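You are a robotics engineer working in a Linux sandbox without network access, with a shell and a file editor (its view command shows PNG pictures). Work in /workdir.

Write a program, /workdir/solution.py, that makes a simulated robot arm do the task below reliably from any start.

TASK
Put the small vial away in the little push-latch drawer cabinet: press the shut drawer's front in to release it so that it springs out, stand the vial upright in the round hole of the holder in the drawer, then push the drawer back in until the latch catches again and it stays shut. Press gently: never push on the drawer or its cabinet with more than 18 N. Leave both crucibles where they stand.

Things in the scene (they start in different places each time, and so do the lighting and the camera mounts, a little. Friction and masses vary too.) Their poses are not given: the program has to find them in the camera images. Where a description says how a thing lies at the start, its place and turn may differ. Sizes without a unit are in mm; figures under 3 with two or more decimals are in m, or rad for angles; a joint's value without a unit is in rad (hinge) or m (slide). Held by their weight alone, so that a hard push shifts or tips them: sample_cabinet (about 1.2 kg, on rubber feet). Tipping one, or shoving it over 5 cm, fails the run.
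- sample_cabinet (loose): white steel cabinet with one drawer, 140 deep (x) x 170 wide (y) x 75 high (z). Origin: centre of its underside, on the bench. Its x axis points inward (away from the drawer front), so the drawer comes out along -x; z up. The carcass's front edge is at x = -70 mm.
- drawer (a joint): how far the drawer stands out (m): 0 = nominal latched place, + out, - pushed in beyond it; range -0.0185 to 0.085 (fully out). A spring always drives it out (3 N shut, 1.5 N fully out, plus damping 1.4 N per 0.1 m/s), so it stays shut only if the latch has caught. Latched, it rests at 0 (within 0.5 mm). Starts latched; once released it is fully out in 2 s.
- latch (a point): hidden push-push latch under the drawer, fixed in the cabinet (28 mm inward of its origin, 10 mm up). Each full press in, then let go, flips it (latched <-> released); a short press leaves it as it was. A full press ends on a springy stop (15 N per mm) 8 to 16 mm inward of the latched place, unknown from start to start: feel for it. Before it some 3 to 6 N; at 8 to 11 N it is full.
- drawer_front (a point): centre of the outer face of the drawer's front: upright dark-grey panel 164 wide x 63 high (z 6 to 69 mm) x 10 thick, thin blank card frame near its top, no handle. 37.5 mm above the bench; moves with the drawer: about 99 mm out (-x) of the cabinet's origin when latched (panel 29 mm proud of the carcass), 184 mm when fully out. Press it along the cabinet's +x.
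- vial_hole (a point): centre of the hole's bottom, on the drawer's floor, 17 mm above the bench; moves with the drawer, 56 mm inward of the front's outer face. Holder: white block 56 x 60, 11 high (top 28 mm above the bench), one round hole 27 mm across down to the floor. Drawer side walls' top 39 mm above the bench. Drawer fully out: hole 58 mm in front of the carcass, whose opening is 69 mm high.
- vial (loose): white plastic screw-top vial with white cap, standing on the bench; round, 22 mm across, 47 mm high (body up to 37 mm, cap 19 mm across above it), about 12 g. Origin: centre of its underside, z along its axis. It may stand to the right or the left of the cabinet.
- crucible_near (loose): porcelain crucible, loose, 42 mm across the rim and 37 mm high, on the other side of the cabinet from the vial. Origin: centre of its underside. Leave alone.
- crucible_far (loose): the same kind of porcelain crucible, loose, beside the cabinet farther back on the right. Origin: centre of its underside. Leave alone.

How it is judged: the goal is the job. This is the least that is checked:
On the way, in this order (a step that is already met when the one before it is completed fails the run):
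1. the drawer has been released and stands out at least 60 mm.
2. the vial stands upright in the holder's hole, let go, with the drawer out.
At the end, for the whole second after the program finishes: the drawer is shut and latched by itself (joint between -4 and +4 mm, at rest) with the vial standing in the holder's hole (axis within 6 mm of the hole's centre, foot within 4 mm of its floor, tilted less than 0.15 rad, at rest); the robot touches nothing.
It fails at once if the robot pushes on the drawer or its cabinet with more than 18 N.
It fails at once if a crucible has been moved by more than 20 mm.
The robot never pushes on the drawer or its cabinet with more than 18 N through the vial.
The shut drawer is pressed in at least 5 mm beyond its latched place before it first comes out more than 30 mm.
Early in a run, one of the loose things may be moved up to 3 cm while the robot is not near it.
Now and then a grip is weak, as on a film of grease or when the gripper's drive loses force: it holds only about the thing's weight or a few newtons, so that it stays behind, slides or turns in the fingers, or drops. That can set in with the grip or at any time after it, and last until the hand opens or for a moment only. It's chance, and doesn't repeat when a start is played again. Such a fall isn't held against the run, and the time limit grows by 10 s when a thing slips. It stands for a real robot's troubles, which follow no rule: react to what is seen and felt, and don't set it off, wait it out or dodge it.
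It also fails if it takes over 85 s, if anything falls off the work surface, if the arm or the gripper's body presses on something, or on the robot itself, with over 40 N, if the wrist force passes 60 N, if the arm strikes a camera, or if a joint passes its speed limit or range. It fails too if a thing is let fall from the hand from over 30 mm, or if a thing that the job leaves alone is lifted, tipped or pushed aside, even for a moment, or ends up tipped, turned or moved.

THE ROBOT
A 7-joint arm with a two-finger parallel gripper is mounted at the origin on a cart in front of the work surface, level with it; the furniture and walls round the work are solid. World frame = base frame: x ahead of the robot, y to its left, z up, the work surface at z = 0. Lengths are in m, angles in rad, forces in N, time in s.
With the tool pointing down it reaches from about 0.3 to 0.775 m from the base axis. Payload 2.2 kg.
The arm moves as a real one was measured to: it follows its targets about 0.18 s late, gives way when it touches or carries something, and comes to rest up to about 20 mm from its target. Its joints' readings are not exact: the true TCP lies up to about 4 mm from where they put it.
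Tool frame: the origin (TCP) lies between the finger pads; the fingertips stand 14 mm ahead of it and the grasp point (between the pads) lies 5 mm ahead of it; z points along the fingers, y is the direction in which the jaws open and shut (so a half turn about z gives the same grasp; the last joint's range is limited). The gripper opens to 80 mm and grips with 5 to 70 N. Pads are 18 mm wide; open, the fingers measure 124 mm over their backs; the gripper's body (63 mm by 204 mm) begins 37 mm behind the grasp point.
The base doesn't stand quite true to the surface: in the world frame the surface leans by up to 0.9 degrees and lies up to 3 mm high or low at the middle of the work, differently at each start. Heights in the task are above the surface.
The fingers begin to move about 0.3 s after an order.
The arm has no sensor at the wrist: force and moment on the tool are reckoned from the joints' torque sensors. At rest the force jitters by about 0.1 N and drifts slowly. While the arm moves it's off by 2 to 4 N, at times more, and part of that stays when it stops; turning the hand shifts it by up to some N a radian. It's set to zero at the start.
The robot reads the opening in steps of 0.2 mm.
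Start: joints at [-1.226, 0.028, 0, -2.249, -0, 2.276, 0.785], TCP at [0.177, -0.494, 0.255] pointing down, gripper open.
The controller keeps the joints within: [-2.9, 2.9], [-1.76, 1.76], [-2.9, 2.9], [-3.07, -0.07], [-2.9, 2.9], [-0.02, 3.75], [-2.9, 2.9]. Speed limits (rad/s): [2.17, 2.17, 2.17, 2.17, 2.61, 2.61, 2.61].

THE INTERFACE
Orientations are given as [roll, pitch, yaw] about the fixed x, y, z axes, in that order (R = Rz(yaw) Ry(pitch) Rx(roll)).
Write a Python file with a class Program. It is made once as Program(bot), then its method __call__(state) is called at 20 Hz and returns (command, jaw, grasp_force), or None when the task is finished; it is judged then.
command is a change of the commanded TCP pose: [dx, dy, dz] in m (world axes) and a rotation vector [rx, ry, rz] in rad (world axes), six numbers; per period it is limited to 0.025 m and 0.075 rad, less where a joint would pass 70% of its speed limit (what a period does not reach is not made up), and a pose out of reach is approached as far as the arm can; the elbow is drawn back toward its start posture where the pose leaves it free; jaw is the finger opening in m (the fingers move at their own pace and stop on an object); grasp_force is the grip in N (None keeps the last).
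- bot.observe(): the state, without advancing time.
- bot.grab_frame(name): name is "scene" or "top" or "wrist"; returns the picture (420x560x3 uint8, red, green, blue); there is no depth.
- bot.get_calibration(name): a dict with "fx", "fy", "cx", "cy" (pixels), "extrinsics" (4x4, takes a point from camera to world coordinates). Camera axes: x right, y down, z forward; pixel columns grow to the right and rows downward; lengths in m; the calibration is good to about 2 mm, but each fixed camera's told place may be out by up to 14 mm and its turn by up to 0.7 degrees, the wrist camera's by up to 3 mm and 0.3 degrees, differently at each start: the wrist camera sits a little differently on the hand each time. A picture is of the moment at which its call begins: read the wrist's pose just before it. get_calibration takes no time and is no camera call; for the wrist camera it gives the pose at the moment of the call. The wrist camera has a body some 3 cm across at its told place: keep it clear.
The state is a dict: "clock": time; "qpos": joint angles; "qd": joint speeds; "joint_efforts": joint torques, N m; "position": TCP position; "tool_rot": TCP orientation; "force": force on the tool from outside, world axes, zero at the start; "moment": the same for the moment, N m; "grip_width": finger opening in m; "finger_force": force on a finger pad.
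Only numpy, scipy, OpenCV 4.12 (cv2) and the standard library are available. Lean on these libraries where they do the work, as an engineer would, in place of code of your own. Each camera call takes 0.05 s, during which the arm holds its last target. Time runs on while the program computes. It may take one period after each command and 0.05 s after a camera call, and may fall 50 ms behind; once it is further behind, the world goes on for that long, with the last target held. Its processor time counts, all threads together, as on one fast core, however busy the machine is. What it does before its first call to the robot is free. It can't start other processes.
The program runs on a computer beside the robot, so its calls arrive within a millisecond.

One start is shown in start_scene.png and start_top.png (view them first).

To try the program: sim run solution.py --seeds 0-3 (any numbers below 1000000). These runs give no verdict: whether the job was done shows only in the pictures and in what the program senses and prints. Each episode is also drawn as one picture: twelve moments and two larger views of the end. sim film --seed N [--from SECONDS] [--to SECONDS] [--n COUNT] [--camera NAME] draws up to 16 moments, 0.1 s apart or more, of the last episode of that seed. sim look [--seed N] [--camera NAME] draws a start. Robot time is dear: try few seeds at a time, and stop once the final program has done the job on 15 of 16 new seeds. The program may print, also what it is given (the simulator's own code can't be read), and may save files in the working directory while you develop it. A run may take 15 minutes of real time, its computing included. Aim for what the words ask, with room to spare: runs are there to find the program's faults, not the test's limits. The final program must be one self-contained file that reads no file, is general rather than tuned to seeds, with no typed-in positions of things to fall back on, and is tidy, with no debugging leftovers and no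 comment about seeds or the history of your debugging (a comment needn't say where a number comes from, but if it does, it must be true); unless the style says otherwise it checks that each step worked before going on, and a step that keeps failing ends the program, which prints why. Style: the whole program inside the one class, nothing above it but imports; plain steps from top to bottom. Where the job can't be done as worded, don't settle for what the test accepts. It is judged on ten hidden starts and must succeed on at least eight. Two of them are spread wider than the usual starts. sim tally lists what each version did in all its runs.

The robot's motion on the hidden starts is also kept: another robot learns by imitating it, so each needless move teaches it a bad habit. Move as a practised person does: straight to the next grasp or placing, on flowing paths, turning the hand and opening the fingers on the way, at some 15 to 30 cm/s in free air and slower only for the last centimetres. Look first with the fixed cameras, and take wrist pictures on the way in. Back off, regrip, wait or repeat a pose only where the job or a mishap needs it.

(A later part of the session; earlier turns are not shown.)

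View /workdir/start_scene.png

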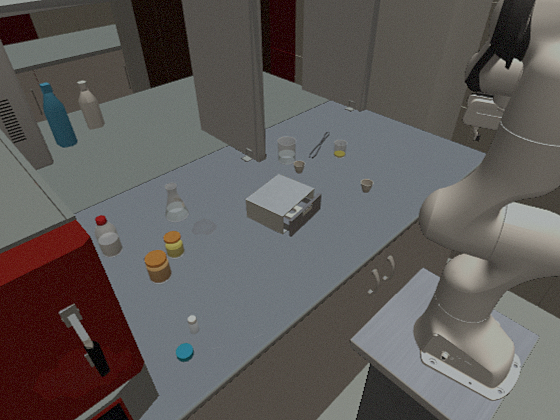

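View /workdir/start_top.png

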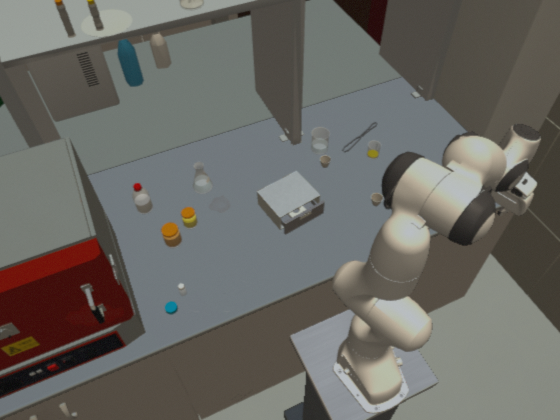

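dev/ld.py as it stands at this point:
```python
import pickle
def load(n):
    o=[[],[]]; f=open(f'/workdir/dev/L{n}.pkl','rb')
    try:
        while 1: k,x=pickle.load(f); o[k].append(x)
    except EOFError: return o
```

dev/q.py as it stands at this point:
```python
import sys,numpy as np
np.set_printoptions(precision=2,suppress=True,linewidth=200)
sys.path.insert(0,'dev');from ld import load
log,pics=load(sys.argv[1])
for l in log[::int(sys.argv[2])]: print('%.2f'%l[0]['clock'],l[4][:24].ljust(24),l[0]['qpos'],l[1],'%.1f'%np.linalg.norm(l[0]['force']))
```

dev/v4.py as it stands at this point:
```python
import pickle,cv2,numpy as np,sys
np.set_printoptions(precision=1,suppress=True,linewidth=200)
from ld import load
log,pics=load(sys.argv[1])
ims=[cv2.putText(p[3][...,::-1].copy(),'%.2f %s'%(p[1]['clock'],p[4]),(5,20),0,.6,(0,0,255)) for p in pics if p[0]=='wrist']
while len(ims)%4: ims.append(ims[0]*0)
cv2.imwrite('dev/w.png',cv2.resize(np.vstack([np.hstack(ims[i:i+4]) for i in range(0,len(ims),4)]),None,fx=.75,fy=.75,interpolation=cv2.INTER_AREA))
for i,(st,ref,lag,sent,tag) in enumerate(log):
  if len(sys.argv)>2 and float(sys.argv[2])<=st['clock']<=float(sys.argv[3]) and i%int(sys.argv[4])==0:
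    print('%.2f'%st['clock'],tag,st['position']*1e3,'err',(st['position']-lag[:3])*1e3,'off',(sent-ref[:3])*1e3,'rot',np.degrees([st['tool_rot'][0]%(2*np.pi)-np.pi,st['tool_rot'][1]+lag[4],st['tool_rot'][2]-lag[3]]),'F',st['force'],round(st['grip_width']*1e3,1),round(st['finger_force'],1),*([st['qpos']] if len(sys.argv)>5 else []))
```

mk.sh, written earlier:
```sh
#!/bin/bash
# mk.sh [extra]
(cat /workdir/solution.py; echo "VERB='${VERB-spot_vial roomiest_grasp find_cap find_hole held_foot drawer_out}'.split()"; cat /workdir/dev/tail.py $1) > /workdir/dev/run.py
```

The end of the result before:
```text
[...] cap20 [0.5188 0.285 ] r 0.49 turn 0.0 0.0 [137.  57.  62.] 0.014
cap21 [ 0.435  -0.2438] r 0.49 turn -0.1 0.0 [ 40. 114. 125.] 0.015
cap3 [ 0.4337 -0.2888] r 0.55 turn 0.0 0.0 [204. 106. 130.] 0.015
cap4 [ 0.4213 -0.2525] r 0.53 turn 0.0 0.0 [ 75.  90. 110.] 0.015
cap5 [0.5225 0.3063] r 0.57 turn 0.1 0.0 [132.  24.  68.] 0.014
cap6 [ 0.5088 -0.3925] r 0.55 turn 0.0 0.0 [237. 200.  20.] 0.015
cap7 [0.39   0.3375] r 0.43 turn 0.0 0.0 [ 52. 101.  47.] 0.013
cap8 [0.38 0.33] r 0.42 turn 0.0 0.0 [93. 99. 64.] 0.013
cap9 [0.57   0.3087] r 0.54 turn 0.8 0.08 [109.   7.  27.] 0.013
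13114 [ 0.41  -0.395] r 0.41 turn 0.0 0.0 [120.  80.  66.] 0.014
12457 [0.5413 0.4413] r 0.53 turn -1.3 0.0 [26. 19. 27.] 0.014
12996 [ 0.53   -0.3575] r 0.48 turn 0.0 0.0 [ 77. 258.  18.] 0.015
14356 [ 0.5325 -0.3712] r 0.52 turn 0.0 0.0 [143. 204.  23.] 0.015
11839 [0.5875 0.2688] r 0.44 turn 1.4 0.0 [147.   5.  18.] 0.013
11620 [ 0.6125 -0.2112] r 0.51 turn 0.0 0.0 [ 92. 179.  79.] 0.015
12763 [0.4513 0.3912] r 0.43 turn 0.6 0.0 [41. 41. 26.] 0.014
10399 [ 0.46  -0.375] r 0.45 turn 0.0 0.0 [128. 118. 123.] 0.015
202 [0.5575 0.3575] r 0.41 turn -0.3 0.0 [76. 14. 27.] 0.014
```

```bash
cd /workdir; cat > dev/t20.py <<'E'
import sys,numpy as np
sys.path.insert(0,'dev');from ld import load
log,pics=load('12616');A=0;b=0;ds=[]
for p,(u,v,r) in zip(pics[5:7],((132,61,50),(159,77,71))):
    c=p[2];E=c['extrinsics'];d=E[:3,:3]@[(u*4/3-c['cx'])/c['fx'],(v*4/3-c['cy'])/c['fy'],1];d/=np.linalg.norm(d)
    M=np.eye(3)-np.outer(d,d);A=A+M;b=b+M@E[:3,3];ds.append((E,r*4/3/c['fx']))
x=np.linalg.solve(A,b);print(x,[((x-E[:3,3])@E[:3,2])*r for E,r in ds])
E
python3 dev/t20.py; cp dev/L12616.pkl dev/L912616.pkl; VERB="roomiest_grasp drawer_out" dev/mk.sh; sim run dev/run.py --seeds 202,12,8; python3 dev/q.py 12616 10; python3 dev/v4.py 12616 14.5 21 2
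```

```text
[0.62166796 0.37401728 0.0575109 ] [np.float64(0.029577646301787455), np.float64(0.03028068223807012)]
seed 202: ran (21.76 s, 0.06 s of it while the program computed)
  peaks (forces smoothed over 0.04 s; joint_speed as a share of its limit): {'wrist_N': 12.27, 'joint_speed': 0.43}
  printed:
    log 12616
    6.86 drawer_out 0.017999999999999988
    6.86 roomiest_grasp (np.float64(-0.11179425812280044), 0.0)
    19.96 drawer_out -1.3877787807814457e-17
    Done: the vial is in the holder and the drawer is latched.
seed 12: ran (21.27 s, 0.07 s of it while the program computed)
  peaks (forces smoothed over 0.04 s; joint_speed as a share of its limit): {'wrist_N': 12.0, 'joint_speed': 0.42}
  printed:
    log 11839
    6.72 drawer_out 0.016999999999999987
    6.72 roomiest_grasp (np.float64(1.1796538919531478), 0.0)
    19.47 drawer_out -1.3877787807814457e-17
    Done: the vial is in the holder and the drawer is latched.
seed 8: ran (22.47 s, 0.07 s of it while the program computed)
  peaks (forces smoothed over 0.04 s; joint_speed as a share of its limit): {'wrist_N': 11.9, 'joint_speed': 0.44}
  printed:
    log 13114
    7.28 drawer_out 0.01899999999999999
    7.28 roomiest_grasp (np.float64(0.14563957894164414), 0.0)
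    20.73 drawer_out -1.3877787807814457e-17
    Done: the vial is in the holder and the drawer is latched.
seed 8 drawn, picture: /workdir/pics/film_84_8.png
seed 12 drawn, picture: /workdir/pics/film_84_12.png
seed 202 drawn, picture: /workdir/pics/film_84_202.png
3 run
0.00 open_drawer/move         [-1.23  0.03  0.   -2.25 -0.    2.28  0.79] [ 0.18 -0.49  0.25 -1.22  0.  ] 0.0
0.66 open_drawer/move         [-1.18 -0.07  0.03 -2.42  0.    2.39  0.73] [ 0.23 -0.39  0.24 -0.94  0.06] 3.5
1.16 open_drawer/move         [-0.99 -0.3   0.1  -2.72  0.08  2.53  0.6 ] [ 0.28 -0.27  0.22 -0.61  0.13] 2.1
1.66 open_drawer/move         [-0.72 -0.38  0.17 -2.88  0.2   2.66  0.49] [ 0.34 -0.15  0.2  -0.27  0.2 ] 4.8
2.16 open_drawer/move         [-0.42 -0.35  0.26 -2.93  0.33  2.82  0.4 ] [ 0.39 -0.03  0.18  0.04  0.27] 4.5
2.71 open_drawer/move         [-0.28 -0.17  0.32 -2.84  0.34  2.91  0.39] [0.39 0.   0.13 0.1  0.14] 2.5
3.26 open_drawer/press        [-0.29  0.11  0.27 -2.8  -0.09  2.94  0.76] [0.38 0.   0.05 0.09 0.05] 4.3
3.76 open_drawer/press        [-0.11  0.25  0.07 -2.78 -0.22  3.12  0.87] [0.4  0.01 0.05 0.09 0.1 ] 4.2
4.26 open_drawer/press        [-0.09  0.26  0.06 -2.74 -0.21  3.1   0.87] [0.41 0.01 0.05 0.09 0.1 ] 8.6
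4.76 open_drawer/press        [-0.08  0.26  0.06 -2.72 -0.19  3.07  0.87] [0.42 0.01 0.05 0.09 0.1 ] 8.8
5.26 open_drawer/press        [-0.07  0.27  0.06 -2.71 -0.17  3.06  0.87] [0.43 0.01 0.05 0.09 0.1 ] 10.0
5.76 open_drawer/press        [-0.06  0.27  0.05 -2.7  -0.14  3.04  0.85] [0.43 0.01 0.06 0.09 0.1 ] 16.1
6.26 open_drawer/let_go/move  [-0.06  0.26  0.05 -2.72 -0.13  3.03  0.84] [0.37 0.   0.06 0.09 0.03] 3.5
6.76 open_drawer/let_go/move  [-0.06  0.    0.07 -2.82 -0.01  2.85  0.71] [0.39 0.01 0.14 0.09 0.04] 2.3
7.31 pick/move                [-0.04 -0.15  0.11 -2.74  0.03  2.63  0.75] [0.43 0.08 0.17 0.05 0.03] 4.9
7.81 pick/move                [ 0.12  0.11  0.2  -2.46 -0.04  2.58  1.12] [ 0.48  0.2   0.16 -0.02  0.02] 5.9
8.31 pick/move                [ 0.3   0.37  0.19 -2.1  -0.11  2.46  1.4 ] [ 0.54  0.32  0.14 -0.09  0.  ] 5.3
8.86 pick/move                [ 0.45  0.59  0.14 -1.76 -0.11  2.35  1.55] [ 0.56  0.36  0.11 -0.12 -0.  ] 3.6
9.41 pick/move                [ 0.48  0.71  0.1  -1.78 -0.11  2.48  1.55] [ 0.55  0.36  0.04 -0.11 -0.  ] 1.9
9.91 pick/grip/wait           [ 0.5   0.76  0.08 -1.75 -0.11  2.51  1.55] [ 0.55  0.36  0.03 -0.11 -0.  ] 3.6
10.41 place/move               [ 0.5   0.77  0.08 -1.75 -0.11  2.51  1.55] [ 0.55  0.36  0.04 -0.11 -0.  ] 3.9
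10.96 place/move               [ 0.5   0.69  0.08 -1.76 -0.06  2.45  1.51] [ 0.54  0.34  0.11 -0.1  -0.  ] 5.8
11.46 place/move               [ 0.43  0.41  0.07 -2.1  -0.03  2.51  1.36] [ 0.49  0.23  0.12 -0.04 -0.  ] 3.7
11.96 place/move               [ 0.31  0.19  0.03 -2.47 -0.    2.65  1.11] [ 0.43  0.1   0.12  0.03 -0.  ] 4.0
12.46 place/move               [ 0.17  0.   -0.08 -2.73  0.01  2.73  0.81] [ 0.38  0.01  0.12  0.09 -0.  ] 2.6
13.06 place/insert/move        [ 0.13  0.05 -0.11 -2.79  0.01  2.83  0.71] [ 0.38  0.    0.08  0.09 -0.  ] 3.9
13.61 place/insert             [ 0.1   0.15 -0.08 -2.77  0.04  2.91  0.67] [ 0.38  0.    0.07  0.09 -0.  ] 3.5
14.11 place/insert             [ 0.08  0.2  -0.06 -2.76  0.06  2.96  0.66] [ 0.38  0.    0.05  0.09 -0.  ] 3.1
14.61 place/move               [ 0.06  0.22 -0.04 -2.76  0.06  2.98  0.66] [ 0.38  0.    0.06  0.09 -0.  ] 4.4
15.16 shut_drawer/move         [ 0.06  0.05 -0.05 -2.77  0.03  2.82  0.68] [ 0.37  0.    0.12  0.09 -0.02] 2.2
15.66 shut_drawer/press/move   [ 0.04 -0.16 -0.05 -2.93 -0.04  2.67  0.72] [ 0.29 -0.    0.1   0.09 -0.15] 1.9
16.16 shut_drawer/press/move   [ 0.03  0.02 -0.05 -2.96 -0.06  2.83  0.73] [ 0.3  -0.    0.05  0.09 -0.12] 3.4
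16.66 shut_drawer/press/move   [ 0.01  0.14 -0.02 -2.9  -0.03  2.97  0.73] [ 0.35  0.    0.05  0.09 -0.02] 7.6
17.16 shut_drawer/press        [-0.01  0.23  0.02 -2.79 -0.01  3.05  0.71] [0.39 0.   0.05 0.09 0.08] 9.0
17.66 shut_drawer/press        [-0.02  0.28  0.03 -2.74 -0.    3.11  0.71] [0.41 0.01 0.05 0.09 0.1 ] 9.7
18.16 shut_drawer/press        [-0.02  0.29  0.04 -2.72 -0.    3.11  0.71] [0.41 0.01 0.05 0.09 0.1 ] 10.0
18.66 shut_drawer/press        [-0.02  0.3   0.04 -2.71 -0.    3.11  0.71] [0.42 0.01 0.05 0.09 0.1 ] 13.0
19.16 shut_drawer/let_go/move  [-0.02  0.3   0.04 -2.7  -0.    3.09  0.71] [0.4  0.01 0.05 0.09 0.06] 11.8
19.66 shut_drawer/let_go/move  [-0.02  0.15  0.02 -2.79 -0.    2.97  0.71] [0.38 0.   0.11 0.09 0.03] 4.9
20.21 shut_drawer/move         [-0.02 -0.18  0.02 -2.8   0.01  2.68  0.7 ] [0.39 0.   0.17 0.09 0.04] 2.7
14.51 place/release/wait [381.8   2.3  52.9] err [ 0.3 -0.  -0.1] off [ 7.  -0.1 -1.2] rot [ 0.  0. -0.] F [-3.8 -1.6  2. ] 21.1 20.0
14.61 place/move [382.1   2.4  53. ] err [ 0.5  0.1 -0. ] off [4.  0.1 4.8] rot [ 0. -0. -0.] F [-3.6 -1.8  1.8] 27.2 0.0
14.71 place/move [382.1   2.4  53. ] err [ 0.5  0.1 -0.2] off [-3.6  0.4 12.2] rot [ 0. -0. -0.] F [-3.9 -1.9  1.7] 36.8 0.0
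14.81 place/move [382.3   2.5  53.9] err [ 0.7  0.1 -1.9] off [-4.7  0.6 15.6] rot [ 0.1 -0.  -0. ] F [-4.1 -2.  -0.2] 44.5 0.0
14.96 place/move [384.1   2.8  67.2] err [ 2.5  0.4 -4.1] off [-5.2  0.5 15.9] rot [0.3 0.1 0.2] F [-2.9 -1.5 -2.6] 45.9 0.0
15.06 shut_drawer/move [385.5   2.8  82.4] err [ 3.9  0.4 -2. ] off [-6.5  0.4 13.7] rot [0.3 0.1 0.4] F [-2.2  0.1 -2.7] 46.1 0.0
15.16 shut_drawer/move [386.2   3.1 100.1] err [4.7 0.8 2. ] off [-9.3  0.1 11.3] rot [0.4 0.1 0.5] F [-1.3 -0.3 -1.8] 46.1 0.0
15.26 shut_drawer/move [383.9   3.8 116.4] err [4.6 1.6 4.4] off [-11.4  -0.4   8.1] rot [ 0.3 -0.   0.5] F [-0.3 -0.4 -0.1] 46.1 0.0
15.36 shut_drawer/move [375.    4.  126.8] err [2.9 2.3 5.3] off [-12.4  -1.    5. ] rot [ 0.3 -0.1  0.4] F [-0.4 -0.8  1. ] 46.1 0.0
15.46 shut_drawer/move [359.    2.9 129.4] err [0.7 2.2 4.3] off [-12.4  -1.4   4.2] rot [ 0.2 -0.2  0.4] F [-0.2 -1.3 -0.8] 39.7 0.0
15.56 shut_drawer/move [338.    0.7 125. ] err [-1.8  1.4  2. ] off [-10.   -1.7   2.8] rot [ 0.1 -0.2  0.3] F [-1.  -1.8 -2.1] 30.2 0.0
15.66 shut_drawer/press/move [315.5  -1.6 117.5] err [-3.9  0.5 -0.7] off [-3.3 -2.  -6.5] rot [ 0.1 -0.1  0.2] F [-1.8  0.1 -0.7] 20.4 0.0
15.76 shut_drawer/press/move [296.9  -3.3 110.1] err [-4.7  0.1 -2.7] off [  1.2  -2.2 -11.3] rot [ 0.1 -0.   0.1] F [-2.4 -0.5 -0.2] 10.4 0.0
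15.86 shut_drawer/press/move [285.5  -4.5 102.6] err [-3.9 -0.2 -2.7] off [  9.   -2.2 -12.5] rot [-0.  -0.1  0.1] F [-2.7  0.9  1.2] 1.8 0.0
15.96 shut_drawer/press/move [282.6  -4.9  93.2] err [-1.9 -0.2 -0.5] off [  9.6  -1.9 -12.1] rot [-0.1 -0.4 -0.1] F [-3.5  0.8  2.2] 0.5 0.0
16.06 shut_drawer/press/move [284.9  -5.1  80.3] err [-0.4 -0.5  1.1] off [ 8.5 -1.3 -8.3] rot [-0.1 -0.3 -0.1] F [-3.3  1.   2.1] 0.5 0.0
16.16 shut_drawer/press/move [289.   -5.4  65.6] err [ 0.7 -1.1  1. ] off [ 7.1 -0.8 -3.7] rot [-0.2 -0.1 -0.1] F [-2.9  0.6  1.8] 0.5 0.0
16.26 shut_drawer/press/move [292.8  -5.9  52.7] err [ 0.8 -1.9 -1.1] off [ 6.8 -0.6 -3.3] rot [-0.2  0.2 -0.1] F [-3.1  0.8  0.5] 0.5 0.0
16.36 shut_drawer/press/move [297.6  -5.8  45.8] err [ 0.2 -2.2 -3.3] off [ 6.8 -0.2 -2.3] rot [-0.2  0.3 -0.4] F [-4.3  1.1  0.7] 0.5 0.0
16.46 shut_drawer/press/move [303.9  -4.6  44.5] err [-0.2 -1.6 -3.7] off [ 8.8  0.3 -2.5] rot [-0.2  0.3 -0.5] F [-3.3  0.4  0.2] 0.5 0.0
16.56 shut_drawer/press/move [311.3  -2.7  46.2] err [ 0.1 -0.4 -1.9] off [ 9.   0.3 -2.3] rot [-0.1  0.2 -0.4] F [-4.5  0.   0.9] 0.5 0.0
16.66 shut_drawer/press/move [318.6  -1.3  48. ] err [-1.4  0.3  0. ] off [ 9.4  0.2 -2.6] rot [-0.1  0.4 -0.3] F [-7.4  0.2 -1.7] 0.5 1.3
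16.76 shut_drawer/press/move [325.9  -0.5  48. ] err [-5.1  0.1  0.1] off [10.9  0.2 -2.7] rot [-0.   0.7 -0.2] F [-9.2  0.2 -1.8] 0.5 1.5
16.86 shut_drawer/press/move [335.9   0.7  47.7] err [-7.   0.2 -0.2] off [12.9  0.2 -2.7] rot [ 0.   0.8 -0.1] F [-8.6  0.   0.3] 0.5 1.8
16.96 shut_drawer/press/move [347.8   2.1  47.5] err [-7.1  0.5 -0.5] off [14.3  0.  -2.2] rot [ 0.   0.7 -0. ] F [-10.1  -0.3  -0.5] 0.5 2.0
17.06 shut_drawer/press [360.6   3.6  47.2] err [-6.1  0.9 -0.7] off [10.2 -0.2 -0. ] rot [ 0.   0.6 -0. ] F [-9.5  0.3 -0.2] 0.5 2.2
17.16 shut_drawer/press [372.9   5.   47. ] err [-4.7  1.4 -1. ] off [13.5 -0.7  0.2] rot [0.  0.5 0. ] F [-8.8 -0.5 -1.7] 0.5 2.0
17.26 shut_drawer/press [381.    6.1  46.7] err [-3.9  1.8 -1.3] off [16.  -1.2  0.5] rot [0.1 0.2 0. ] F [-7.8 -1.5 -1. ] 0.5 1.9
17.36 shut_drawer/press [386.3   6.7  46.5] err [-3.4  2.  -1.4] off [17.1 -1.8  1. ] rot [0.1 0.1 0.1] F [-7.7 -1.4 -1.3] 0.5 1.9
17.46 shut_drawer/press [391.    7.2  46.5] err [-2.7  2.2 -1.5] off [17.6 -2.3  1.7] rot [0.1 0.3 0.1] F [-7.5 -0.6 -1.9] 0.5 1.9
17.56 shut_drawer/press [395.7   7.7  46.5] err [-1.9  2.3 -1.4] off [17.5 -2.6  2.1] rot [0.1 0.4 0.1] F [-7.9 -0.5 -2.3] 0.5 2.0
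17.66 shut_drawer/press [400.2   7.9  46.5] err [-1.1  2.2 -1.4] off [17.2 -2.6  2.2] rot [0.1 0.3 0.2] F [-9.   0.5 -3.5] 0.5 2.0
17.76 shut_drawer/press [403.9   8.   46.6] err [-0.3  1.9 -1.2] off [17.1 -2.6  2.3] rot [0.1 0.1 0.2] F [-8.2  1.3 -3.7] 0.5 1.9
17.86 shut_drawer/press [406.5   8.1  46.7] err [ 0.2  1.6 -1. ] off [17.1 -2.6  2.4] rot [ 0.1 -0.   0.2] F [-8.1  1.8 -2.9] 0.5 1.9
17.96 shut_drawer/press [408.1   8.2  46.6] err [ 0.1  1.3 -0.7] off [17.  -2.6  2.6] rot [ 0.1 -0.1  0.2] F [-9.5  2.  -1. ] 0.5 2.4
18.06 shut_drawer/press [409.1   8.3  46.6] err [-0.4  0.8 -0.4] off [17.1 -2.6  2.4] rot [ 0.1 -0.2  0.2] F [-9.4  2.1 -2.3] 0.5 2.3
18.16 shut_drawer/press [410.1   8.5  46.6] err [-0.8  0.2 -0.3] off [17.  -2.6  2.5] rot [ 0.1 -0.2  0.2] F [-9.7  2.  -1.9] 0.5 2.4
18.26 shut_drawer/press [411.3   8.6  46.6] err [-1.  -0.4 -0.3] off [17.1 -2.6  2.5] rot [ 0.1 -0.3  0.2] F [-9.9  1.4 -1.9] 0.5 2.5
18.36 shut_drawer/press [412.7   8.8  46.6] err [-1.1 -1.  -0.2] off [17.1 -2.6  2.5] rot [ 0.1 -0.4  0.2] F [-10.    1.   -1.9] 0.5 2.5
18.46 shut_drawer/press [413.5   8.9  46.5] err [-1.7 -1.6 -0.2] off [16.9 -2.6  2.8] rot [ 0.1 -0.4  0.2] F [-11.6   0.6   0.3] 0.5 3.5
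18.56 shut_drawer/press [413.7   8.9  46.5] err [-3.  -2.1 -0.2] off [16.8 -2.6  2.9] rot [ 0.1 -0.3  0.2] F [-12.1   0.3   0.9] 0.5 3.8
18.66 shut_drawer/press [413.8   8.9  46.5] err [-4.2 -2.6 -0.4] off [16.7 -2.5  3. ] rot [ 0.1 -0.2  0.2] F [-12.9  -0.2   1.3] 0.5 4.3
18.76 shut_drawer/press [414.    9.   46.5] err [-5.4 -3.1 -0.8] off [16.6 -2.5  3.2] rot [ 0.1 -0.1  0.2] F [-13.8  -0.5   2.2] 0.5 4.7
18.86 shut_drawer/press [414.2   9.   46.5] err [-6.4 -3.5 -1.4] off [16.6 -2.5  3.3] rot [ 0.1 -0.   0.2] F [-14.6  -0.9   2.8] 0.5 5.0
18.96 shut_drawer/let_go/move [414.4   9.   46.5] err [-7.2 -3.8 -2. ] off [14.9 -2.6  4.8] rot [0.1 0.1 0.2] F [-15.   -0.9   3.4] 0.5 5.4
19.06 shut_drawer/let_go/move [414.5   9.   46.5] err [-7.9 -4.  -2.9] off [11.5 -2.7  7.5] rot [0.1 0.2 0.2] F [-15.2  -0.8   4.1] 0.5 5.5
19.16 shut_drawer/let_go/move [414.3   9.   46.6] err [-6.6 -3.7 -3.7] off [10.9 -2.7  8. ] rot [0.2 0.1 0.2] F [-11.8  -1.3   0.6] 0.5 3.8
19.26 shut_drawer/let_go/move [413.3   8.8  46.7] err [-0.2 -2.3 -4.6] off [10.9 -2.7  8. ] rot [ 0.2 -0.2  0.2] F [-5.6 -1.  -3.3] 0.5 1.4
19.36 shut_drawer/let_go/move [409.4   8.3  46.9] err [ 8.1 -0.4 -5.3] off [ 1.9 -2.8 16.7] rot [ 0.2 -0.8  0.2] F [-2.3 -0.9 -2.5] 0.5 0.8
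19.46 shut_drawer/let_go/move [400.5   6.6  48.6] err [12.3  0.7 -5.3] off [-0.4 -3.  20.5] rot [ 0.2 -0.9  0. ] F [-1.6 -0.1 -2.2] 0.5 0.0
19.56 shut_drawer/let_go/move [389.9   3.9  56.7] err [12.   0.1 -2.4] off [-1.  -2.9 22.5] rot [ 0.1 -0.6 -0.2] F [-2.5 -1.4 -4.6] 0.5 0.0
19.66 shut_drawer/let_go/move [383.1   2.1  72.1] err [10.4 -0.5  1.9] off [-2.4 -2.7 21.8] rot [ 0.  -0.4 -0.3] F [-3.3 -0.9 -3.5] 0.5 0.0
19.76 shut_drawer/let_go/move [382.2   1.6  93. ] err [ 9.1 -0.9  6.3] off [-3.  -2.5 20. ] rot [-0.1 -0.3 -0.3] F [-3.3 -1.3 -1.6] 0.5 0.0
19.86 shut_drawer/let_go/move [384.2   1.1 115.8] err [ 7.9 -1.8  9.9] off [-0.9 -2.  15.8] rot [-0.2 -0.4 -0.3] F [-3.  -1.9 -1.1] 0.5 0.0
19.96 shut_drawer/move [385.7   0.8 136.7] err [ 5.7 -2.7 11.4] off [ 0.5 -1.   9.2] rot [-0.3 -0.6 -0.2] F [-1.7 -0.5 -0.5] 0.5 0.0
20.11 shut_drawer/move [386.1   0.5 158.9] err [ 1.4 -3.7  8.8] off [0.7 0.4 2.9] rot [-0.4 -0.7 -0.2] F [-3.1 -2.1 -1.1] 0.5 0.0
20.21 shut_drawer/move [385.6   0.6 164.6] err [-0.4 -3.7  5.6] off [1.3 1.5 0.5] rot [-0.3 -0.7 -0.2] F [-1.8 -1.5 -1.4] 0.5 0.0
20.31 shut_drawer/wait [384.6   1.4 164.6] err [-1.4 -2.9  1.7] off [2.  2.2 0.1] rot [-0.2 -0.4 -0.1] F [-2.  -2.1 -2.6] 0.5 0.0
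20.41 shut_drawer/wait [383.8   2.5 164.2] err [-2.  -1.8 -0.4] off [2.6 2.6 0.5] rot [-0.1 -0.2 -0.1] F [-2.1 -2.6 -1.4] 0.5 0.0
```

```bash
cd /workdir; md5sum solution.py; sim run solution.py --seeds 300-305 | grep -v drawn | tee dev/o1.txt
```

```text
eb03626244f14998587db1fc00010c75  solution.py
seed 300: ran (22.88 s, 0.08 s of it while the program computed)
  peaks (forces smoothed over 0.04 s; joint_speed as a share of its limit): {'wrist_N': 12.73, 'joint_speed': 0.4}
  printed:
    Done: the vial is in the holder and the drawer is latched.
seed 301: ran (34.98 s, 0.07 s of it while the program computed)
  peaks (forces smoothed over 0.04 s; joint_speed as a share of its limit): {'wrist_N': 13.04, 'joint_speed': 0.43}
  printed:
    The latch did not catch.
    The latch did not catch.
    The latch did not catch.
    Stopped: the drawer does not stay shut
seed 302: ran (21.92 s, 0.07 s of it while the program computed)
  peaks (forces smoothed over 0.04 s; joint_speed as a share of its limit): {'wrist_N': 11.76, 'joint_speed': 0.35}
  printed:
    Done: the vial is in the holder and the drawer is latched.
seed 303: ran (22.54 s, 0.09 s of it while the program computed)
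  peaks (forces smoothed over 0.04 s; joint_speed as a share of its limit): {'wrist_N': 11.65, 'joint_speed': 0.45}
  printed:
    Done: the vial is in the holder and the drawer is latched.
seed 304: ran (22.67 s, 0.07 s of it while the program computed)
  peaks (forces smoothed over 0.04 s; joint_speed as a share of its limit): {'wrist_N': 11.4, 'joint_speed': 0.43}
  printed:
    Done: the vial is in the holder and the drawer is latched.
seed 305: ran (22.37 s, 0.07 s of it while the program computed)
  peaks (forces smoothed over 0.04 s; joint_speed as a share of its limit): {'wrist_N': 11.9, 'joint_speed': 0.4}
  printed:
    Done: the vial is in the holder and the drawer is latched.
6 run
```

```bash
cd /workdir; VERB="find_cabinet aim drawer_out" dev/mk.sh; sim run dev/run.py --seeds 301 | tee dev/o.txt; ID=$(grep -oP 'log \K\d+' dev/o.txt); python3 dev/v4.py $ID 17 22.5 2
```

View /workdir/dev/w.png

```text
seed 301: ran (35.11 s, 0.06 s of it while the program computed)
  peaks (forces smoothed over 0.04 s; joint_speed as a share of its limit): {'wrist_N': 13.18, 'joint_speed': 0.44}
  printed:
    log 10139
    0.00 find_cabinet [ 0.6836 -0.0214 -0.      0.2324]
    0.00 find_cabinet [ 0.6835 -0.0302 -0.      0.2551]
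    2.51 find_cabinet [ 0.6889 -0.0276 -0.0038  0.2282]
    3.01 find_cabinet [ 0.6883 -0.0266 -0.0043  0.2301]
    7.61 find_cabinet [ 0.6886 -0.0281 -0.0043  0.2295]
    7.61 drawer_out 0.01899999999999999
    12.86 find_cabinet [ 0.6887 -0.0299 -0.0043  0.2291]
    12.86 aim [ 0.5625 -0.0606  0.0524  0.2295  0.    ]
    13.26 find_cabinet [ 0.6885 -0.0287 -0.0036  0.2273]
    13.26 aim [ 0.562  -0.06    0.0531  0.2295  0.    ]
    13.61 find_cabinet [ 0.6884 -0.0279 -0.0029  0.227 ]
    13.61 aim [ 0.5621 -0.0592  0.0526  0.2295  0.    ]
    21.06 find_cabinet [ 0.6884 -0.0278 -0.0034  0.2284]
    21.06 drawer_out 0.009999999999999995
    The latch did not catch.
    27.36 find_cabinet [ 0.6884 -0.0279 -0.0034  0.2284]
    27.36 drawer_out 0.028999999999999998
    The latch did not catch.
    33.56 find_cabinet None
    33.76 find_cabinet [ 0.6884 -0.0292 -0.0034  0.2272]
    33.76 drawer_out 0.009999999999999995
    The latch did not catch.
    Stopped: the drawer does not stay shut
seed 301 drawn, picture: /workdir/pics/film_91_301.png
1 run
17.06 shut_drawer/press/move [508.1 -69.2  47.1] err [-1.7 -0.1  0.5] off [11.8  0.4 -0.3] rot [0.5 0.4 0.3] F [-0.6 -2.   0.1] 0.5 1.6
17.16 shut_drawer/press/move [517.  -66.9  47. ] err [-4.2 -0.5  0.4] off [13.1  0.6 -0.4] rot [0.5 0.5 0.2] F [-0.2 -2.3 -0.8] 0.5 1.8
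17.26 shut_drawer/press/move [527.7 -64.2  46.9] err [-5.1 -0.4  0.3] off [14.5  0.7 -0.5] rot [0.5 0.5 0.1] F [-1.9 -1.3 -1.4] 0.5 2.0
17.36 shut_drawer/press/move [539.7 -61.1  46.7] err [-4.9 -0.1  0.1] off [13.5  1.   1. ] rot [0.4 0.5 0. ] F [-0.5 -0.8 -0.4] 0.5 2.2
17.46 shut_drawer/press [551.9 -58.   46.6] err [-4.   0.4 -0. ] off [12.8  1.   2.1] rot [0.3 0.4 0. ] F [-1.5 -0.8 -0.2] 0.5 2.2
17.56 shut_drawer/press [561.9 -55.4  46.4] err [-3.1  0.9 -0.2] off [13.5  0.8  2.2] rot [0.1 0.2 0.1] F [-0.4 -0.8  0.1] 0.5 2.0
17.66 shut_drawer/press [568.5 -53.7  46.3] err [-2.2  1.3 -0.3] off [14.1  0.4  2.3] rot [0.  0.1 0.1] F [-1.  -0.5  1.6] 0.5 1.9
17.76 shut_drawer/press [573.3 -52.5  46.2] err [-1.5  1.6 -0.4] off [14.1 -0.   2.5] rot [-0.  -0.   0.1] F [-1.  -1.2  2.2] 0.5 1.9
17.86 shut_drawer/press [577.4 -51.6  46.2] err [-1.2  1.6 -0.4] off [14.  -0.4  2.9] rot [-0.   0.   0.1] F [-0.9 -0.3  1.3] 0.5 1.9
17.96 shut_drawer/press [581.1 -50.7  46.2] err [-1.2  1.7 -0.4] off [13.6 -0.4  3.2] rot [0.  0.  0.1] F [-1.1 -0.4  1.5] 0.5 1.9
18.06 shut_drawer/press [584.2 -49.9  46.1] err [-1.2  1.7 -0.4] off [13.3 -0.4  3.4] rot [0.  0.1 0.1] F [-0.8 -0.2  1.7] 0.5 1.9
18.16 shut_drawer/press [586.5 -49.3  46.1] err [-1.2  1.8 -0.4] off [13.3 -0.4  3.3] rot [0.  0.  0.1] F [-1.2 -0.4  1.3] 0.5 1.9
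18.26 shut_drawer/press [588.3 -48.9  46.1] err [-1.2  1.7 -0.4] off [13.3 -0.4  3.4] rot [0.  0.  0.1] F [-1.  -0.3  1.6] 0.5 1.9
18.36 shut_drawer/press [589.7 -48.5  46.1] err [-1.2  1.7 -0.4] off [13.3 -0.4  3.3] rot [0.  0.  0.1] F [-1.6 -0.5  1. ] 0.5 1.9
18.46 shut_drawer/press [591.1 -48.2  46. ] err [-1.3  1.6 -0.4] off [13.3 -0.4  3.3] rot [0.  0.  0.1] F [-1.1 -0.8  1. ] 0.5 1.9
18.56 shut_drawer/press [592.4 -47.8  46. ] err [-1.4  1.6 -0.3] off [13.3 -0.4  3.4] rot [-0.   0.   0.1] F [-1.2 -0.9  1.5] 0.5 2.2
18.66 shut_drawer/press [593.5 -47.6  46. ] err [-1.8  1.5 -0.2] off [13.3 -0.4  3.4] rot [0.  0.1 0.1] F [-1.8 -1.1  1.8] 0.5 2.3
18.76 shut_drawer/press [594.4 -47.3  46. ] err [-2.3  1.4 -0.1] off [13.2 -0.4  3.4] rot [0.  0.2 0.1] F [-2.3 -0.9  2.1] 0.5 2.3
18.86 shut_drawer/press [595.5 -47.1  46. ] err [-2.7  1.3 -0.1] off [13.2 -0.4  3.4] rot [0.  0.2 0.1] F [-2.3 -0.7  2.3] 0.5 2.4
18.96 shut_drawer/press [596.7 -46.8  46. ] err [-3.   1.3 -0.1] off [13.2 -0.4  3.4] rot [0.  0.2 0.1] F [-2.1 -0.9  2. ] 0.5 2.4
19.06 shut_drawer/press [597.9 -46.5  46. ] err [-3.2  1.2 -0.2] off [13.3 -0.4  3.4] rot [0.  0.3 0.1] F [-1.7 -0.7  1.6] 0.5 2.5
19.16 shut_drawer/press [598.7 -46.3  46. ] err [-3.9  1.  -0.3] off [13.2 -0.4  3.5] rot [0.1 0.4 0.1] F [-2.9 -1.   2.9] 0.5 3.5
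19.26 shut_drawer/press [598.8 -46.3  46. ] err [-5.3  0.6 -0.3] off [13.2 -0.4  3.5] rot [0.1 0.5 0.1] F [-3.3 -1.3  3. ] 0.5 3.6
19.36 shut_drawer/press [599.  -46.3  46.1] err [-6.5  0.3 -0.4] off [13.1 -0.4  3.6] rot [0.1 0.7 0.1] F [-4.  -1.2  3. ] 0.5 4.0
19.46 shut_drawer/press [599.1 -46.3  46.1] err [-7.8 -0.1 -0.6] off [13.  -0.4  3.6] rot [0.2 0.8 0.1] F [-4.6 -0.9  3. ] 0.5 4.3
19.56 shut_drawer/press [599.3 -46.2  46.1] err [-9.1 -0.4 -0.8] off [12.9 -0.4  3.7] rot [0.2 1.  0.1] F [-5.4 -1.   2.9] 0.5 4.6
19.66 shut_drawer/press [599.4 -46.2  46.2] err [-10.2  -0.8  -1. ] off [12.8 -0.4  3.7] rot [0.2 1.1 0.1] F [-6.  -1.1  2.8] 0.5 4.9
19.76 shut_drawer/press [599.6 -46.2  46.2] err [-11.2  -1.2  -1.2] off [12.8 -0.4  3.7] rot [0.2 1.2 0.1] F [-6.3 -1.2  2.9] 0.5 5.1
19.86 shut_drawer/press [599.7 -46.2  46.2] err [-12.1  -1.5  -1.4] off [12.8 -0.4  3.7] rot [0.2 1.3 0.1] F [-6.8 -1.4  3.1] 0.5 5.4
19.96 shut_drawer/press [599.8 -46.2  46.2] err [-12.9  -1.9  -1.6] off [12.8 -0.4  3.8] rot [0.3 1.4 0. ] F [-7.2 -1.9  3.2] 0.5 5.5
20.06 shut_drawer/let_go/move [599.9 -46.1  46.3] err [-13.7  -2.2  -1.8] off [7.4 0.  7. ] rot [0.3 1.5 0. ] F [-7.7 -1.9  3. ] 0.5 5.8
20.16 shut_drawer/let_go/move [599.9 -46.2  46.3] err [-13.8  -2.4  -2.1] off [3.9 0.3 9.1] rot [0.3 1.5 0. ] F [-7.2 -1.6  2.7] 0.5 5.5
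20.26 shut_drawer/let_go/move [599.3 -46.3  46.2] err [-10.2  -1.4  -2.8] off [3.9 0.3 9.1] rot [0.3 1.6 0. ] F [-1.  -0.8  0.9] 0.5 2.6
20.36 shut_drawer/let_go/move [597.4 -46.7  46.2] err [-2.   0.8 -3.6] off [3.9 0.3 9. ] rot [0.1 1.2 0. ] F [ 3.4 -0.2 -0.6] 0.5 1.0
20.46 shut_drawer/let_go/move [591.8 -48.   46.2] err [ 5.5  2.8 -4.5] off [-2.6 -0.8 14.5] rot [-0.2  0.8 -0.1] F [ 4.7  0.8 -1.9] 0.5 0.7
20.56 shut_drawer/let_go/move [582.3 -51.3  47.7] err [ 9.   2.8 -4.7] off [-2.2 -1.1 16.5] rot [-0.4  0.4 -0.5] F [ 5.   0.4 -0.8] 0.5 0.0
20.66 shut_drawer/let_go/move [571.5 -56.2  54.7] err [ 8.5  0.5 -3. ] off [ 2.3 -1.7 17.1] rot [-0.6  0.  -0.9] F [ 4.7 -0.5 -1.6] 0.5 0.0
20.76 shut_drawer/let_go/move [565.9 -59.8  68.7] err [ 8.1 -1.7 -0.2] off [ 4.5 -1.7 16.9] rot [-0.6 -0.7 -1.2] F [ 3.8 -2.7 -1.8] 0.5 0.0
20.86 shut_drawer/let_go/move [565.7 -59.9  88. ] err [ 7.8 -1.8  2.4] off [ 3.7 -1.4 16.2] rot [-0.4 -0.9 -1. ] F [ 4.2 -3.  -1.1] 0.5 0.0
20.96 shut_drawer/let_go/move [567.  -59.1 109.9] err [ 6.3 -1.7  5.1] off [ 2.9 -1.2 13.8] rot [-0.1 -0.9 -0.4] F [ 3.4 -2.3  0. ] 0.5 0.0
21.06 shut_drawer/move [568.7 -58.3 131.8] err [ 4.6 -1.6  7.5] off [ 0.2 -0.6 10.5] rot [ 0.1 -0.9  0.2] F [ 3.6 -2.3 -0.8] 0.5 0.0
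21.21 shut_drawer/move [571.  -56.5 157.5] err [ 3.1 -0.8  8.3] off [-10.5   0.2   6. ] rot [ 0.2 -1.   0.6] F [ 4.2 -1.   0.1] 0.5 0.0
21.31 shut_drawer/move [570.  -55.6 165.2] err [2.  0.1 6.7] off [-12.7  -0.1   2.3] rot [ 0.  -1.   0.7] F [ 4.1 -0.1 -1.9] 0.5 0.0
21.41 shut_drawer/move [565.1 -55.8 166.3] err [1.  0.7 3.4] off [-15.9   0.3   1. ] rot [-0.  -0.9  0.7] F [ 5.7  1.  -0.7] 0.5 0.0
21.51 shut_drawer/move [555.  -57.6 161.7] err [-0.2  1.1 -0.9] off [-16.1   0.4   0.8] rot [-0.2 -0.8  0.4] F [6.2 0.5 0.8] 0.5 0.0
21.61 shut_drawer/move [540.2 -60.3 152. ] err [-1.2  1.6 -3.8] off [-15.3   0.4   1.3] rot [-0.4 -0.8  0. ] F [ 5.1 -0.7  0.7] 0.5 0.0
21.71 shut_drawer/move [522.1 -64.3 138.7] err [-2.7  1.5 -5.7] off [-12.7   0.3   1.8] rot [-0.3 -0.7 -0.2] F [ 4.8 -1.6 -0.2] 0.5 0.0
21.81 shut_drawer/press/move [503.2 -69.7 124.9] err [-4.3  0.1 -7. ] off [-6.4 -0.4 -0.3] rot [-0.2 -0.5 -0.3] F [ 3.8 -1.8  0.5] 0.5 0.0
21.91 shut_drawer/press/move [486.2 -75.  112.6] err [-5.3 -1.4 -7.4] off [ 1.4 -1.  -4.5] rot [-0.2 -0.1 -0.3] F [ 4.8 -3.5  0.4] 0.5 0.0
22.01 shut_drawer/press/move [474.1 -78.7 103.6] err [-5.6 -2.4 -4.9] off [10.7 -1.7 -5. ] rot [-0.3  0.3 -0.3] F [ 3.1 -2.2  0.6] 0.5 0.0
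22.11 shut_drawer/press/move [470.6 -80.2  94.8] err [-3.7 -2.5 -0.5] off [11.3 -1.2 -5.1] rot [-0.4  0.6 -0.2] F [ 3.5 -2.6  1.5] 0.5 0.0
22.21 shut_drawer/press/move [472.4 -79.3  82.9] err [-1.6 -1.6  2.9] off [10.9 -0.6 -3.3] rot [-0.4  0.6 -0.2] F [ 3.9 -1.3  0.5] 0.5 0.0
22.31 shut_drawer/press/move [475.4 -77.4  68.3] err [ 0.  -0.   3.4] off [10.3  0.3 -0.7] rot [-0.4  0.5 -0.1] F [ 4.5 -0.3  1. ] 0.5 0.0
22.41 shut_drawer/press/move [478.1 -75.8  54.4] err [0.3 1.  0.9] off [ 9.7 -0.4 -0.2] rot [-0.2  0.5 -0.1] F [ 3.3 -1.5  0.2] 0.5 0.0
```

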